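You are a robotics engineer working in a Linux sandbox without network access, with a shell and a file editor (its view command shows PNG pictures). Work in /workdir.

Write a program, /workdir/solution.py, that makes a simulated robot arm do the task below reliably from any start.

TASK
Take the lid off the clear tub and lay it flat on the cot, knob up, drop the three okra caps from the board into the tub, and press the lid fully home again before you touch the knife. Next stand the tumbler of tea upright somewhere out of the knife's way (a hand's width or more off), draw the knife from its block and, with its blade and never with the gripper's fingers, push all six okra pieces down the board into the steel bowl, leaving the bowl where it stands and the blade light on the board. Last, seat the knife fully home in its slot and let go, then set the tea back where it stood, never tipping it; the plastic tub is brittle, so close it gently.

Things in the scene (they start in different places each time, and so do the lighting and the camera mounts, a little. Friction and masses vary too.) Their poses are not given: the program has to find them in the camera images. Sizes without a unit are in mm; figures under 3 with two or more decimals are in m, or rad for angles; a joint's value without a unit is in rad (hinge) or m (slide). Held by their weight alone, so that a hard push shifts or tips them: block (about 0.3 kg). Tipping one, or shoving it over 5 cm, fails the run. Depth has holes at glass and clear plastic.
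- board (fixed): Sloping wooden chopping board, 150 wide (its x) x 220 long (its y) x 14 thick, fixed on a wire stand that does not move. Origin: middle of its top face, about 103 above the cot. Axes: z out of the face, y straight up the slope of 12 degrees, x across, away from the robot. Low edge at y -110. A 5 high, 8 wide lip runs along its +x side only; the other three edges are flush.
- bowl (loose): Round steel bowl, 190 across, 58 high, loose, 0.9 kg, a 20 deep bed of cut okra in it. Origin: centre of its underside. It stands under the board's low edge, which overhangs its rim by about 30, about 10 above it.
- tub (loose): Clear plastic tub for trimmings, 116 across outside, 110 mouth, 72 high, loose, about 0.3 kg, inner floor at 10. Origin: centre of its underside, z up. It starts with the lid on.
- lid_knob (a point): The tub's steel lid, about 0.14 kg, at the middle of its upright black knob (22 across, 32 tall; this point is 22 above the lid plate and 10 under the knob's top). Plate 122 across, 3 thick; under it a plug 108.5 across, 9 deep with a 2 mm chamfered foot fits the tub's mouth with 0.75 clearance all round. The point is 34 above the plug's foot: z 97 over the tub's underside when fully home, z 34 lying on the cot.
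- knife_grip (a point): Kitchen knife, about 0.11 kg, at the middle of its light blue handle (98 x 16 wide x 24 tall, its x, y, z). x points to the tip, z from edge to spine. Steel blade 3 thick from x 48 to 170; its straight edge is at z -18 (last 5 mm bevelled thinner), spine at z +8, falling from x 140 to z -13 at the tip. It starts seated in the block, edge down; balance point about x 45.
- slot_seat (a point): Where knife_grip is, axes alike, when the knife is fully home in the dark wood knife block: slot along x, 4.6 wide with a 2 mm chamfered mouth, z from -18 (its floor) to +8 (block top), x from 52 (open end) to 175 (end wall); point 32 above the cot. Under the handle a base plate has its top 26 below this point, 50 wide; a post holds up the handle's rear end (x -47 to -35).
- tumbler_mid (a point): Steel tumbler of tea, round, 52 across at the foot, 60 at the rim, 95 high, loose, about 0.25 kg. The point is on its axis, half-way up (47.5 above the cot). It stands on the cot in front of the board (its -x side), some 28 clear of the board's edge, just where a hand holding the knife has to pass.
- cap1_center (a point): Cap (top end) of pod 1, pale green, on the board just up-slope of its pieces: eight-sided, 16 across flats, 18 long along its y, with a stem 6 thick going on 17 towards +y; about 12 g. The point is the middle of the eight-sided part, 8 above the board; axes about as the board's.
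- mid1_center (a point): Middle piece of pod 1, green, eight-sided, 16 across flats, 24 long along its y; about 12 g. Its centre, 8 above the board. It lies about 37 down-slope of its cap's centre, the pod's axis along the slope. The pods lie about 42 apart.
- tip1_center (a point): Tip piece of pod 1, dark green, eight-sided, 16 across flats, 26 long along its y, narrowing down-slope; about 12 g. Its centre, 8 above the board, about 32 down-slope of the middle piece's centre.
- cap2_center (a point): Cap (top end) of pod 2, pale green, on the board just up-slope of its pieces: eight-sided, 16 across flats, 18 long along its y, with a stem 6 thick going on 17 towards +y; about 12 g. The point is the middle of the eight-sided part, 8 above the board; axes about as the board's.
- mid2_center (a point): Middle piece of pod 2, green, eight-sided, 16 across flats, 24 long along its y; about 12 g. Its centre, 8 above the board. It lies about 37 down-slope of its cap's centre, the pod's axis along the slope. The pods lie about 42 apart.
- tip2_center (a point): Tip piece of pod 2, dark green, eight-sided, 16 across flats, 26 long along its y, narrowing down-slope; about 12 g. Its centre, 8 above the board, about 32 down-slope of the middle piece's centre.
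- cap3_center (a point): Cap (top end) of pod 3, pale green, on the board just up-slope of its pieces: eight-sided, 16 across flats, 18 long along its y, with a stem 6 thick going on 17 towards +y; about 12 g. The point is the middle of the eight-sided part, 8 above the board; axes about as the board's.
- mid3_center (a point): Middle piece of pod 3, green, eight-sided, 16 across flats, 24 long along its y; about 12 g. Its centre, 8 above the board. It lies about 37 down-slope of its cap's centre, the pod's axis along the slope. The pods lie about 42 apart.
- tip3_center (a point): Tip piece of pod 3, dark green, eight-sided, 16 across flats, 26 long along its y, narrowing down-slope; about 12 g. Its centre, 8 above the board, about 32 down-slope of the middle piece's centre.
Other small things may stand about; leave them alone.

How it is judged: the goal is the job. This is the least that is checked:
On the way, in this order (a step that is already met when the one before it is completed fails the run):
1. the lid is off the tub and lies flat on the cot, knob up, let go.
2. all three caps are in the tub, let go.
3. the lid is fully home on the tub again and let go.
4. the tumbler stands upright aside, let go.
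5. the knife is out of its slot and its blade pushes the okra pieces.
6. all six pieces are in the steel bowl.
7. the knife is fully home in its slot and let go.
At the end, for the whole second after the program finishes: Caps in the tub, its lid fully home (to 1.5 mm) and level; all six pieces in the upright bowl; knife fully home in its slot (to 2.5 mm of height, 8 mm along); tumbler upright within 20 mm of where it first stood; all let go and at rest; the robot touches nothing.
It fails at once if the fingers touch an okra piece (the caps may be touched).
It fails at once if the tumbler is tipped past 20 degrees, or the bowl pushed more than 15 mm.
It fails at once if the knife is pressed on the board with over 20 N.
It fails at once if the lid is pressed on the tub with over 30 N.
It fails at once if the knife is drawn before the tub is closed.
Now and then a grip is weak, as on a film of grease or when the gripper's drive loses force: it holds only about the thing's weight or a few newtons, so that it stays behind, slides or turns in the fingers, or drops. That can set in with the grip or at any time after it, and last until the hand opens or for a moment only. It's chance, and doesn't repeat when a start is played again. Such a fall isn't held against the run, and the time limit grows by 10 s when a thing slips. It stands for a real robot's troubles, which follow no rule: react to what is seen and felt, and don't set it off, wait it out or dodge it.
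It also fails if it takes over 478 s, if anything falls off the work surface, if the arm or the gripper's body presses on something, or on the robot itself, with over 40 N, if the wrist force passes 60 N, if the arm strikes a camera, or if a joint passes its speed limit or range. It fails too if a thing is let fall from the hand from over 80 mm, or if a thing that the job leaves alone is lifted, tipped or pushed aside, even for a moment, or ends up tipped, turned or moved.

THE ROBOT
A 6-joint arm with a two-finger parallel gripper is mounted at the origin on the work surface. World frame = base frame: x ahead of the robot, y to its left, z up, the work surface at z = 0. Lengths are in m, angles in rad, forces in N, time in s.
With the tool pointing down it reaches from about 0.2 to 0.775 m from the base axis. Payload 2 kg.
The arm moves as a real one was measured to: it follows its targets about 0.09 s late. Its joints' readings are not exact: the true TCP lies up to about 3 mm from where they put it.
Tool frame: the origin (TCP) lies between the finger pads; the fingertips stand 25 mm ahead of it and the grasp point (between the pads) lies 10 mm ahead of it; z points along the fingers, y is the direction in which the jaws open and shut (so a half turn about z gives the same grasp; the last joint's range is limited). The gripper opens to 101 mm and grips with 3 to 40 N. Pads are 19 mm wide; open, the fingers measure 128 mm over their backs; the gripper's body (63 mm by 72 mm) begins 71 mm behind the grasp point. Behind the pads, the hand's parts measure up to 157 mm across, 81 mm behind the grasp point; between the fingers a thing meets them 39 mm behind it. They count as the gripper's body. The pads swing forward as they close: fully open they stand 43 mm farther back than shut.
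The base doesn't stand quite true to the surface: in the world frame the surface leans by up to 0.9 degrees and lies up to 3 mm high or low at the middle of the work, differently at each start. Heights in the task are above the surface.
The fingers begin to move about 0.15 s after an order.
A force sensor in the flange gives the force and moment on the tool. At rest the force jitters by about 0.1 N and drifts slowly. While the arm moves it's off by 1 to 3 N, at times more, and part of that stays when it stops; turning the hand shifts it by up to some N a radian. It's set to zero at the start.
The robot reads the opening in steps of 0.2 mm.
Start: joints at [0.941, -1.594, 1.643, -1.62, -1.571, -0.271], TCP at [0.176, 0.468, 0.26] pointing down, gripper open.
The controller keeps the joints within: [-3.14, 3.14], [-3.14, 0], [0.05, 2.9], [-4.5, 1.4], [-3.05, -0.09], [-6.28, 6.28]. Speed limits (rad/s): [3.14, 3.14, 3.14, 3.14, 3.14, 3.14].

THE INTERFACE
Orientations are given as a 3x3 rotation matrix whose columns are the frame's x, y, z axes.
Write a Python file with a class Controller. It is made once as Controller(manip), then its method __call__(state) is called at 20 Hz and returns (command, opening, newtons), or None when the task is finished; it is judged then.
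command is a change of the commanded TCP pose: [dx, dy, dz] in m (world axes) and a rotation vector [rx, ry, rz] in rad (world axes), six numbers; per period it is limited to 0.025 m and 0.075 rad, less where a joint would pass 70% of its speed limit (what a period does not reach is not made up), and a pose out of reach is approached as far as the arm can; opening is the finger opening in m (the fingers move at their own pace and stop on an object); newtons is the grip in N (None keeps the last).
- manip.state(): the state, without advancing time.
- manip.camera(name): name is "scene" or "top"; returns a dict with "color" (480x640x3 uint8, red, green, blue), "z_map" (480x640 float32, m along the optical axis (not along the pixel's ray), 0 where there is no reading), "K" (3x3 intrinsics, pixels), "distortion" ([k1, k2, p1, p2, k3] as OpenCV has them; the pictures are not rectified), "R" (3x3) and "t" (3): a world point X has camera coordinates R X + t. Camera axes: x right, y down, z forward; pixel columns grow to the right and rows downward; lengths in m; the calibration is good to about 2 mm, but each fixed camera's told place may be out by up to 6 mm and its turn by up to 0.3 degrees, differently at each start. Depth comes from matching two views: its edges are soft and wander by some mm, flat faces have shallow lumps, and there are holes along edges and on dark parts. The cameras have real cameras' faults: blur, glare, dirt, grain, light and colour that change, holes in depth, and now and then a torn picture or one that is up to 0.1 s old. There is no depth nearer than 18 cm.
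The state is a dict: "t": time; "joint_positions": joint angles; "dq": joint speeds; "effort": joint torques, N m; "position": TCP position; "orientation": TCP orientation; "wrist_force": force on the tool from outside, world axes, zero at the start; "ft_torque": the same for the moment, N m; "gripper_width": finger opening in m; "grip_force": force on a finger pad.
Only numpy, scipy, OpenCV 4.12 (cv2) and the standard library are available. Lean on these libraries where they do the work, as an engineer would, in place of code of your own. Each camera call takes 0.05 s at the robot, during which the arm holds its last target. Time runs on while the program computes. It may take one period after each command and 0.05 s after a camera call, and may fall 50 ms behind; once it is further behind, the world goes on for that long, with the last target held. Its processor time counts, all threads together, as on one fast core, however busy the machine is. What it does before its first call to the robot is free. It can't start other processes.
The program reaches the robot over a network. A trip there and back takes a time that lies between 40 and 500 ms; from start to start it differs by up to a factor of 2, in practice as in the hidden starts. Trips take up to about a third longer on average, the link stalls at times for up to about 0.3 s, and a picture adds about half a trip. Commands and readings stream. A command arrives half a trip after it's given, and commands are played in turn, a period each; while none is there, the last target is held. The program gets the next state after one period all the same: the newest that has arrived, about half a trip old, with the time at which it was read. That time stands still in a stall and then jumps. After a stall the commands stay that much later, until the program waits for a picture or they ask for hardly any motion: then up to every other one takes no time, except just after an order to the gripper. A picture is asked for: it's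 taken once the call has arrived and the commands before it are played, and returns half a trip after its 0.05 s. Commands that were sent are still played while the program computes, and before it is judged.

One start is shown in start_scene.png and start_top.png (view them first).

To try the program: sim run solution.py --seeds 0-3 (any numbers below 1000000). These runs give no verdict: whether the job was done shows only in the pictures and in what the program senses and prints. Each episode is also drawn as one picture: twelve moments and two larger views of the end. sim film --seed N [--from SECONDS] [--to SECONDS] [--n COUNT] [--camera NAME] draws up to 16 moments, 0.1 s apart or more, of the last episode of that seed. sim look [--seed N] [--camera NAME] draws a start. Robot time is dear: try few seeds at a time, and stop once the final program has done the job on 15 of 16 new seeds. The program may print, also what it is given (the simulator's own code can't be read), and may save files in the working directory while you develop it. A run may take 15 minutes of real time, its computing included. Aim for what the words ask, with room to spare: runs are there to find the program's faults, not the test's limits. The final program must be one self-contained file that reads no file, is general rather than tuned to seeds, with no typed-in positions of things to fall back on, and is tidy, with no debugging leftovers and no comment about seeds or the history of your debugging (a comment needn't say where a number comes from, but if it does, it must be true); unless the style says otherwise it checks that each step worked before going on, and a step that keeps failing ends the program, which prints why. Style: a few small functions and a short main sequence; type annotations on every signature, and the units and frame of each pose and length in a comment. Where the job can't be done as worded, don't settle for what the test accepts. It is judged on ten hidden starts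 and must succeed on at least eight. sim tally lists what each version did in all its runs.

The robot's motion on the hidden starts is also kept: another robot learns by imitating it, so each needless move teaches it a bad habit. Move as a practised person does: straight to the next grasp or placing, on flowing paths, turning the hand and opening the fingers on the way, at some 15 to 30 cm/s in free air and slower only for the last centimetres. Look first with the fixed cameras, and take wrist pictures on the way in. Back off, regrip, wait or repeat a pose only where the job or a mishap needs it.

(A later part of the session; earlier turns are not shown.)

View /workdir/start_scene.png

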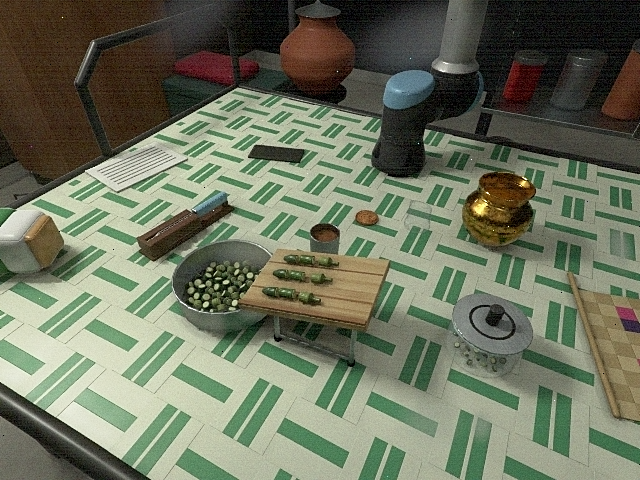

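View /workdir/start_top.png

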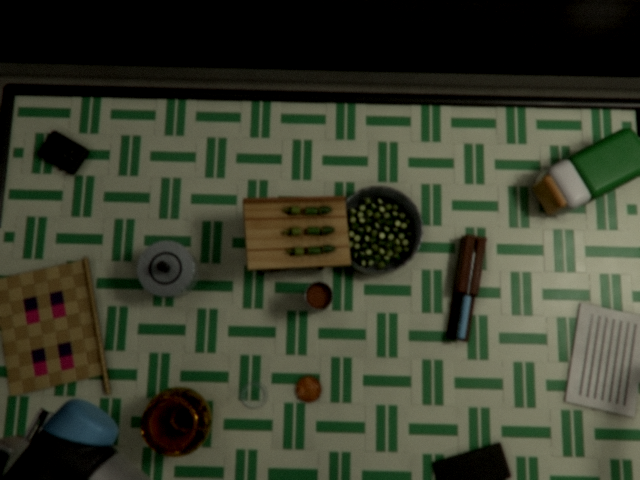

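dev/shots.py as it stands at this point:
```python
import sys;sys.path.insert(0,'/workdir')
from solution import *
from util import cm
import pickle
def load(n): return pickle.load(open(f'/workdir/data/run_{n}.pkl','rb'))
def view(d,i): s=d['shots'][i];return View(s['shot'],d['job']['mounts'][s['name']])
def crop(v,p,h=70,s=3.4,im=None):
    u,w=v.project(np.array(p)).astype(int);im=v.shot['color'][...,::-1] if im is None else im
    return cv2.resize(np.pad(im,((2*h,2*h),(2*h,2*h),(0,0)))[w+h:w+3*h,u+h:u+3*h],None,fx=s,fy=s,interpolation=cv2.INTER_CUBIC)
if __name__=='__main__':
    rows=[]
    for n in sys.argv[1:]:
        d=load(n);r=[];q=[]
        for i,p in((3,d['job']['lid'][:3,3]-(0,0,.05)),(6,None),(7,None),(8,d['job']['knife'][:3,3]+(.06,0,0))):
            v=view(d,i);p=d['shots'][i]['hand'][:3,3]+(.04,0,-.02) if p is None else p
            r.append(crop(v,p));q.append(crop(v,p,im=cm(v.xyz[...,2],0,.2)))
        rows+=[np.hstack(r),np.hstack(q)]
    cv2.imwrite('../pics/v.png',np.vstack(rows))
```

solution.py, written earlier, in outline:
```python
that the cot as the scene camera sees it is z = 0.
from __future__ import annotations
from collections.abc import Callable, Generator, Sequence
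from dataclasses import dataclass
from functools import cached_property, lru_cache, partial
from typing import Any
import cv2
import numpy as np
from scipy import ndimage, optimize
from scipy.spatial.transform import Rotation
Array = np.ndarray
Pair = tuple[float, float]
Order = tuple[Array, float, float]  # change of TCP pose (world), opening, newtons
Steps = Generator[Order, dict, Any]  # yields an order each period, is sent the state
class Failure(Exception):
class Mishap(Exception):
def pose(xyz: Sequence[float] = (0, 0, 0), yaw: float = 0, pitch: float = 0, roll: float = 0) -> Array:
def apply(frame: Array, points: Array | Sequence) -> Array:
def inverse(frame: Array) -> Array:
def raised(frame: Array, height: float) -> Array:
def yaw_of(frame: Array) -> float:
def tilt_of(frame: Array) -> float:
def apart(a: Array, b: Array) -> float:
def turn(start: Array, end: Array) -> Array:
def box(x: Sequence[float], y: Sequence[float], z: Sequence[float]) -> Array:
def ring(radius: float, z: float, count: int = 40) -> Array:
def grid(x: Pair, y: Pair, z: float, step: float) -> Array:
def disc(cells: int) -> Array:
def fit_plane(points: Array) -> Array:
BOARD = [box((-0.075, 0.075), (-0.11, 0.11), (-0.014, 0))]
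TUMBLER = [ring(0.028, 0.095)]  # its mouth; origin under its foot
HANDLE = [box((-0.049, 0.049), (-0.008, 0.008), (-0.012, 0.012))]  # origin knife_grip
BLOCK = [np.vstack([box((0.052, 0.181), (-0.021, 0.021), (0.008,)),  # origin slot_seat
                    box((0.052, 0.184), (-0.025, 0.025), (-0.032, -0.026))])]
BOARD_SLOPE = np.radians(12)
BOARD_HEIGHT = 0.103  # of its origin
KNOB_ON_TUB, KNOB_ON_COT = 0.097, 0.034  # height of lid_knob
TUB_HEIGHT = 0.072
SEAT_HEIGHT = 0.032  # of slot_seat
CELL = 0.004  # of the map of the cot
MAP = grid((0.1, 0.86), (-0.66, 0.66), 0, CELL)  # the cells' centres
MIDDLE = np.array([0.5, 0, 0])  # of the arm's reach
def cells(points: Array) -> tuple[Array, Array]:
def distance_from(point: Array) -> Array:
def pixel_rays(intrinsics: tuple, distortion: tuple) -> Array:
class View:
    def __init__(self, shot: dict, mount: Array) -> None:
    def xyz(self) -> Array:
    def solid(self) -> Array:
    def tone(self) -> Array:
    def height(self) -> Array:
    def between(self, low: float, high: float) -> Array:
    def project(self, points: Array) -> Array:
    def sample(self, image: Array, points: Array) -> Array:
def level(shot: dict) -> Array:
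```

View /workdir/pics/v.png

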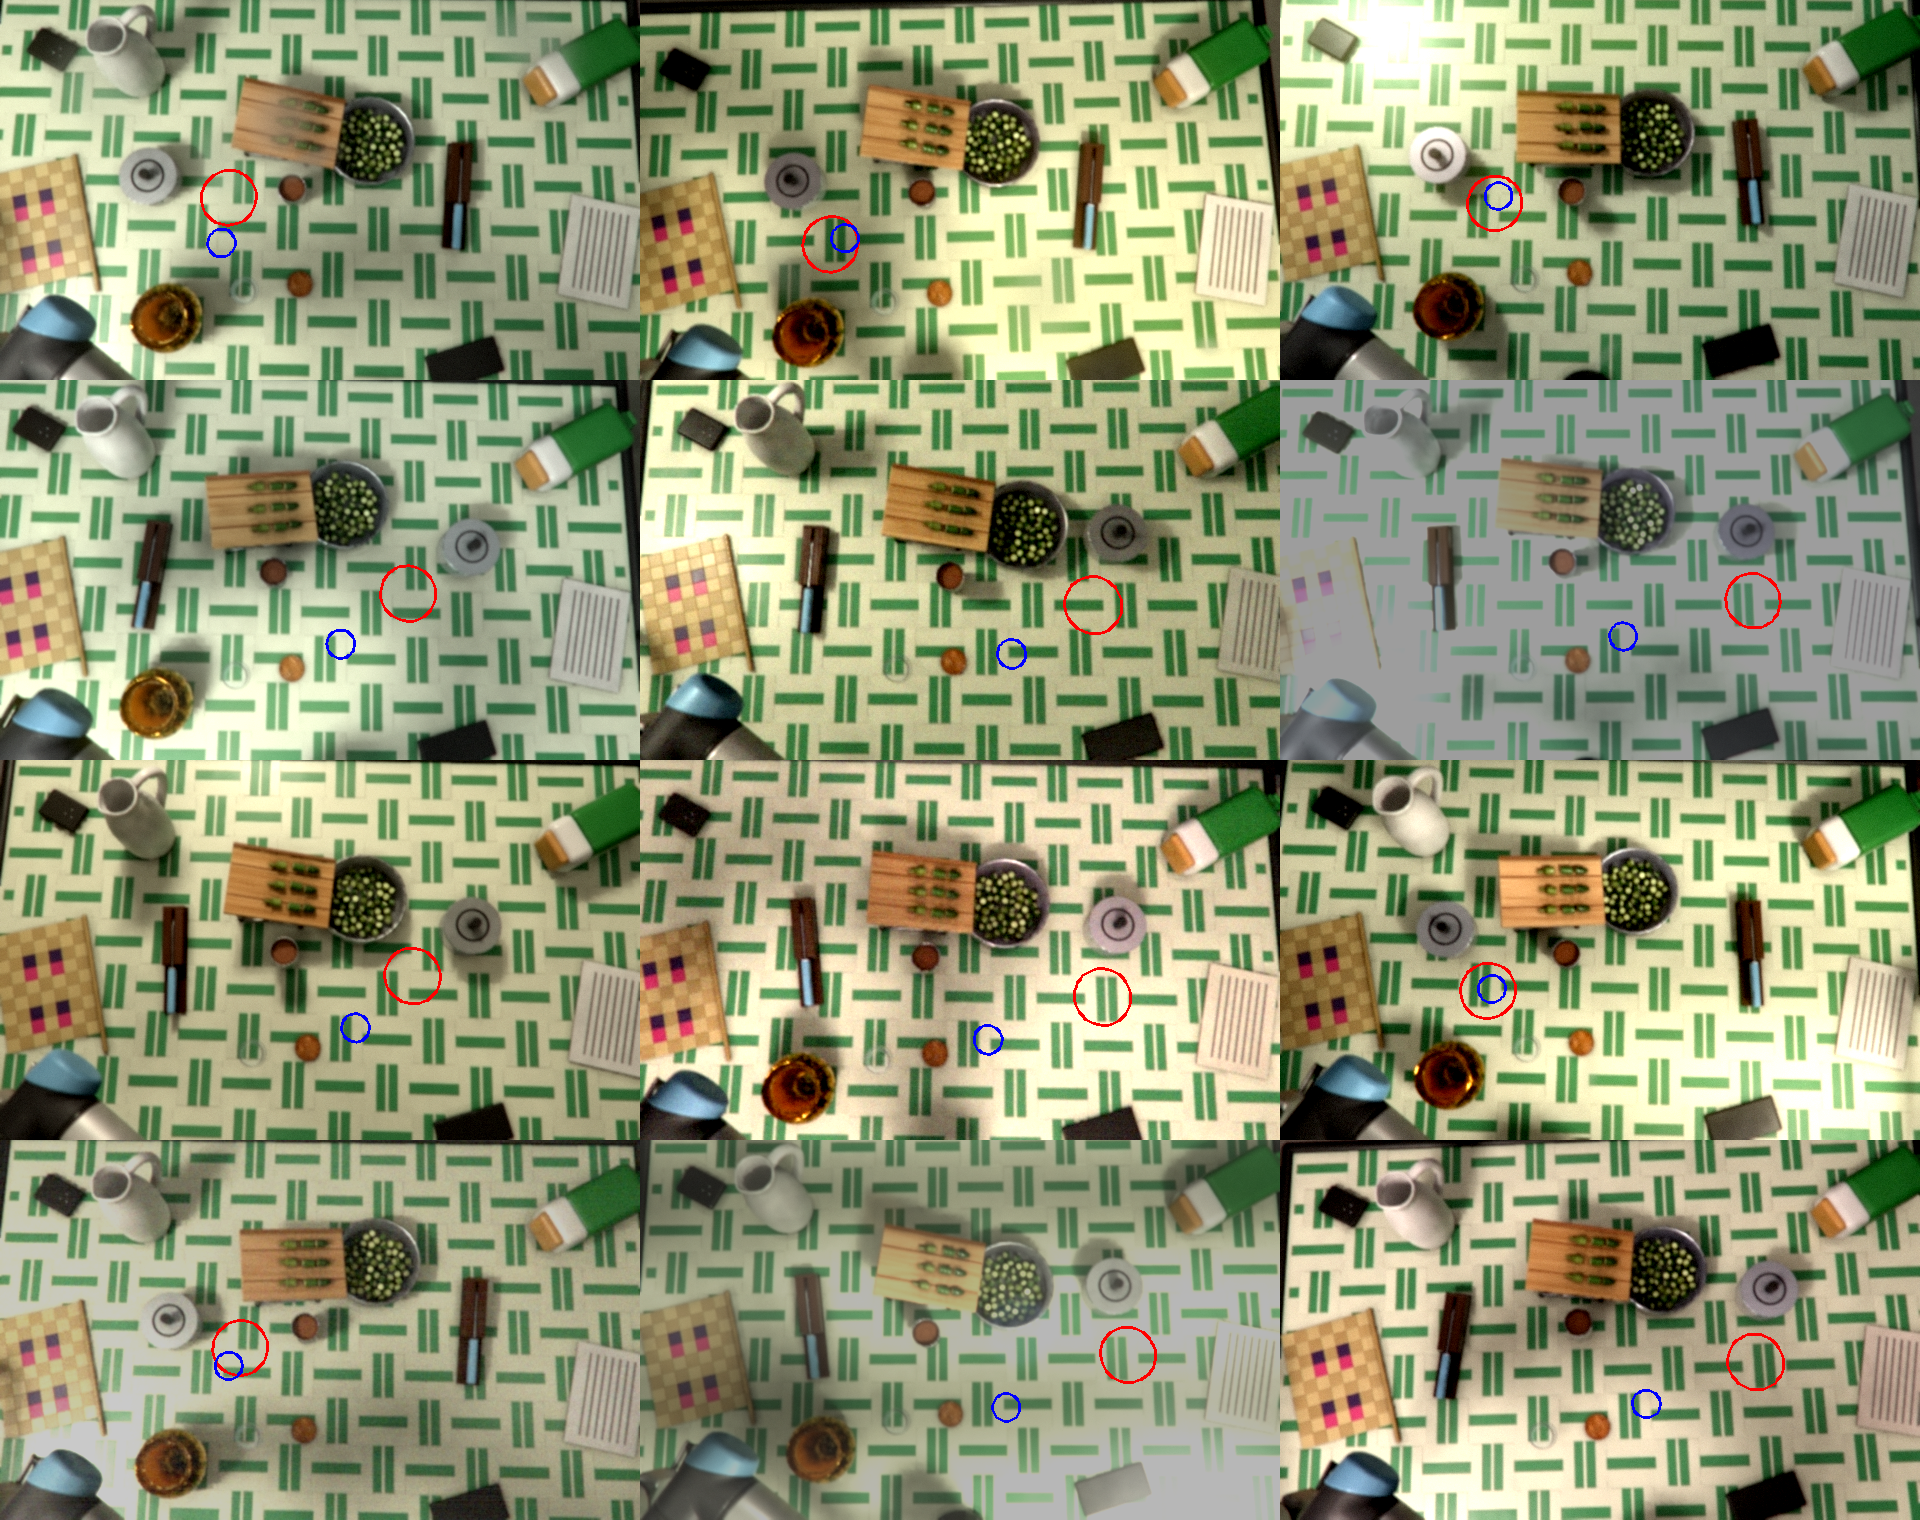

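```bash
cd /workdir/dev; cat > t9.py <<'E'
from shots import *
import solution as S,time
np.set_printoptions(precision=1,suppress=True,linewidth=220)
mm=cv2.minMaxLoc;last=[0]
def spy(m): r=mm(m);last[0]=r[1];return r
cv2.minMaxLoc=spy
def T(f,*a):
    try: return f(*a)
    except Mishap as e: return None
rel=lambda a,b:None if a is None else (a-b)[:3,3]*1e3
for n in '3009 4705 9786 0549 1777 3672 7526 1741'.split():
    d=load(n);j=d['job'];V=[view(d,i) for i in range(len(d['shots']))];tub=fit_lid(V[1:2],find_lid(0,V[:2]))
    r=np.array([l['cmd'][:3,3] for l in d['log'] if 'release' in l['where'][1]][0])+j['sightings'][0][1];rest=pose((*r[:2],.034))
    print(n,'lid',*[(rel(T(fit_lid,[V[i]],g),g),round(last[0],2)) for i,g in((3,rest),(4,tub),(5,tub),(9,tub),(3,tub),(4,rest),(4,pose((.025,0,0))@tub))])
    t0=time.process_time();fit_lid(V[1:2],tub);t1=time.process_time()
    seat=find_seat(V[:2]);print('  tub',rel(fit_tub(V[3],tub),tub),rel(fit_tub(V[3],pose((.006,0,0))@tub),tub),rel(fit_tub(V[3],pose((0,.006,0))@tub),tub),'seat',[rel(fit_seat([V[i]],seat),seat).any() for i in(4,6,7,8,9)],[round(snap([V[i]],seat,BLOCK,True)[1],2) for i in (7,8)],rel(fit_seat([V[7]],pose((.004,.008,0))@seat),seat),round(t1-t0,2))
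    print('  handle',*[apply(inverse(seat),snap([V[i]],seat,HANDLE)[0][:3,3])[0].round(4)*1e3 for i in(1,4,8,9)],'knife',*[rel(T(fit_knife,[V[i]],seat),seat) for i in(1,4,7,8,9)],'back15',rel(T(fit_knife,[V[8]],seat@pose((.015,0,0))),seat))
    H=map_heights(*V[:2]);H[distance_from(j['tumbler'][:3,3])<.045]=0
    dr=[np.degrees(measure_droop(V[i],pose(j['sightings'][i-2][1])@d['shots'][i]['hand']@inverse(KNIFE_GRASP.tool)@pose((.035,0,0),pitch=-p)@pose((-.035,0,0)),H)) for p in(0,.2) for i in(6,7)]
    print('  droop',np.array(dr),'okra',[len(find_okra([V[i]],j['board'])) for i in range(1,10)],'caps',*[rel(T(fit_cap,j['board'],[V[i]],g),g) for i in (2,4) for g in [j['board']@pose(c,np.pi/2) for c in j['caps']]],'tum',[T(fit_tumbler,[V[i]],j['tumbler']) is not None for i in(4,5,9)])
E
python3 t9.py
```

```text
3009 lid (array([-1.5,  0.5,  0. ]), 0.67) (array([-1.8,  1.3,  3. ]), 0.78) (array([-1.7,  0.6,  3.2]), 0.78) (array([-1.8,  0.7,  3.1]), 0.78) (None, 0.1) (None, 0.07) (None, 0.06)
  tub [0. 0. 0.] [-0.6  0.1  0. ] [-0.6  0.1  0. ] seat [np.False_, np.False_, np.False_, np.False_, np.False_] [np.float64(0.66), np.float64(0.67)] [0.  2.2 0. ] 0.06
  handle 3.1 3.1 2.9 2.7 knife [0. 0. 0.] [0. 0. 0.] None [0. 0. 0.] [0. 0. 0.] back15 [ 3.1 -0.3  0. ]
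  droop [ 2.   1.8 13.5 13.3] okra [4633, 4625, 4508, 3338, 3257, 2216, 0, 0, 0] caps [-0.4  0.7  0.1] [-0.2 -0.7 -0.1] [-0.5 -1.  -0.2] None None None tum [True, False, True]
4705 lid (array([0. , 0.5, 0. ]), 0.28) (array([-0.5,  0.5,  0. ]), 0.29) (array([-0.5,  0.5,  0. ]), 0.35) (array([-0.5,  0.5,  0. ]), 0.3) (None, 0.08) (None, 0.06) (None, 0.08)
  tub [0. 0. 0.] [-0.7  0.4  0. ] [-0.7  0.4  0. ] seat [np.False_, np.False_, np.False_, np.False_, np.False_] [np.float64(0.4), np.float64(0.41)] [ 0.4 -0.6  0. ] 0.07
  handle 7.0 4.3 2.4 4.3 knife [-22.5   2.8   0. ] [-22.6   2.8   0. ] None [-24.6   3.1   0. ] [-17.3   2.1   0. ] back15 [ 1.9 -0.2  0. ]
  droop [ 2.5  1.8 13.9 13.2] okra [4580, 4646, 4548, 3296, 3068, 3054, 0, 0, 0] caps [ 0.5 -1.6 -0.4] [ 0.6 -0.2 -0.1] [ 0.3 -0.7 -0.1] None None None tum [True, False, True]
9786 lid (array([1. , 0.5, 0. ]), 0.46) (array([0., 0., 0.]), 0.59) (array([0., 0., 0.]), 0.6) (array([0., 0., 0.]), 0.59) (None, 0.06) (None, 0.04) (None, 0.11)
  tub [0. 0. 0.] [-1.2 -0.4  0. ] [-1.2 -0.4  0. ] seat [np.False_, np.False_, np.False_, np.False_, np.False_] [np.float64(0.57), np.float64(0.59)] [ 0.4 -0.1  0. ] 0.06
  handle -22.8 -22.700000000000003 -24.6 -24.400000000000002 knife [-22.7   1.    0. ] [-22.7   1.    0. ] None [-24.6   1.1   0. ] [-24.6   1.1   0. ] back15 [-24.6   1.1   0. ]
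  droop [ 2.1  1.9 13.5 13.4] okra [4660, 4697, 4966, 3000, 3011, 2060, 0, 0, 0] caps [-0.9 -1.8 -0.4] [-0.9 -1.6 -0.4] [-0.7 -0.6 -0.1] None None None tum [True, False, True]
0549 lid (array([-1.,  0.,  0.]), 0.64) (array([-2.,  0.,  0.]), 0.78) (array([-2.,  0.,  0.]), 0.78) (array([-2.,  0.,  0.]), 0.77) (None, 0.08) (None, 0.07) (None, 0.06)
  tub [0. 0. 0.] [-0.1  0.2  0. ] [-0.1  0.2  0. ] seat [np.False_, np.False_, np.False_, np.False_, np.False_] [np.float64(0.65), np.float64(0.66)] [0.4 0.3 0. ] 0.07
  handle -12.6 -12.7 -13.2 -13.5 knife [-12.2  -0.9   0. ] [-12.5  -1.    0. ] None [-13.4  -1.    0. ] [-13.1  -1.    0. ] back15 [-13.4  -1.    0. ]
  droop [11.1  1.7 22.5 13.1] okra [5033, 5116, 5230, 3536, 3464, 3100, 0, 0, 0] caps [-1.1 -1.3 -0.3] [-1.2 -1.2 -0.3] [-0.8 -2.  -0.4] None None None tum [True, False, True]
1777 lid (array([-1.5,  0. ,  0. ]), 0.56) (array([-1.,  0.,  0.]), 0.74) (array([-1.,  0.,  0.]), 0.75) (array([-1.,  0.,  0.]), 0.73) (None, 0.09) (None, 0.07) (None, 0.05)
  tub [0. 0. 0.] [0.4 0.1 0. ] [0.4 0.1 0. ] seat [np.False_, np.False_, np.False_, np.False_, np.False_] [np.float64(0.63), np.float64(0.63)] [0.6 0.9 0. ] 0.05
  handle 0.1 -0.4 -0.9 -1.1 knife [0. 0. 0.] [0. 0. 0.] None [0. 0. 0.] [0. 0. 0.] back15 [14.9 -1.9  0. ]
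  droop [ 1.6  1.1 13.  12.5] okra [4384, 4275, 4423, 2969, 3074, 2120, 0, 0, 0] caps [ 0.4 -0.5 -0.1] [-1.1 -1.1 -0.3] [-0.7 -0.8 -0.2] None None None tum [True, False, True]
3672 lid (array([-1. ,  0.5,  0. ]), 0.44) (array([-1.5,  0.5,  0. ]), 0.36) (array([-1.5,  0. ,  0. ]), 0.45) (array([-1.5,  0.5,  0. ]), 0.29) (None, 0.09) (None, 0.08) (None, 0.12)
  tub [0. 0. 0.] [-0.1 -0.1  0. ] [-0.1 -0.1  0. ] seat [np.False_, np.False_, np.False_, np.False_, np.False_] [np.float64(0.6), np.float64(0.65)] [1.  0.8 0. ] 0.07
  handle 4.3 5.3 -1.3 3.1 knife [-17.1  -1.2   0. ] [0. 0. 0.] None [0. 0. 0.] [0. 0. 0.] back15 [-8.3 -0.6  0. ]
  droop [ 0.9  1.6 12.3 13.1] okra [4697, 4566, 4547, 3176, 3171, 2624, 0, 0, 0] caps [-0.3 -1.3 -0.3] [-0.9 -3.3 -0.7] [-0.9 -2.5 -0.5] None None None tum [True, False, True]
7526 lid (array([-0.5, -0.5,  0. ]), 0.35) (array([-0.5,  0. ,  0. ]), 0.41) (array([-0.5,  0.5,  0. ]), 0.41) (array([-0.5,  0. ,  0. ]), 0.42) (None, 0.1) (None, 0.07) (None, 0.08)
  tub [0. 0. 0.] [0.5 0.4 0. ] [0.5 0.4 0. ] seat [np.False_, np.False_, np.False_, np.False_, np.False_] [np.float64(0.47), np.float64(0.45)] [0.6 0.9 0. ] 0.05
  handle 1.0 1.6 0.9 0.0 knife [-15.7  -2.3   0. ] [-15.5  -2.3   0. ] None [-14.5  -2.1   0. ] [-14.1  -2.1   0. ] back15 [-14.4  -2.1   0. ]
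  droop [ 0.8  1.1 12.3 12.6] okra [4284, 4075, 4161, 3023, 3029, 2351, 0, 0, 0] caps [1.7 0.2 0.1] [-0.1 -1.4 -0.3] [ 1.  -0.3 -0.1] None None None tum [True, False, True]
1741 lid (array([0., 0., 0.]), 0.63) (array([-1.,  0.,  0.]), 0.75) (array([-1.,  0.,  0.]), 0.76) (array([-1.,  0.,  0.]), 0.75) (None, 0.09) (None, 0.09) (None, 0.07)
  tub [0. 0. 0.] [ 0.9 -0.6  0. ] [ 0.9 -0.6  0. ] seat [np.False_, np.False_, np.False_, np.False_, np.False_] [np.float64(0.69), np.float64(0.71)] [0.3 1.7 0. ] 0.06
  handle 5.6 5.2 -4.1000000000000005 -3.0 knife [0. 0. 0.] [0. 0. 0.] None [-10.7   0.9   0. ] [-11.3   0.9   0. ] back15 [-11.6   1.    0. ]
  droop [ 0.7  1.5 12.1 12.9] okra [4262, 4332, 4290, 2969, 2965, 3159, 0, 0, 0] caps [-1.3 -2.8 -0.6] [-1.1 -3.3 -0.7] [-1.2 -2.7 -0.5] None None None tum [True, False, True]
```

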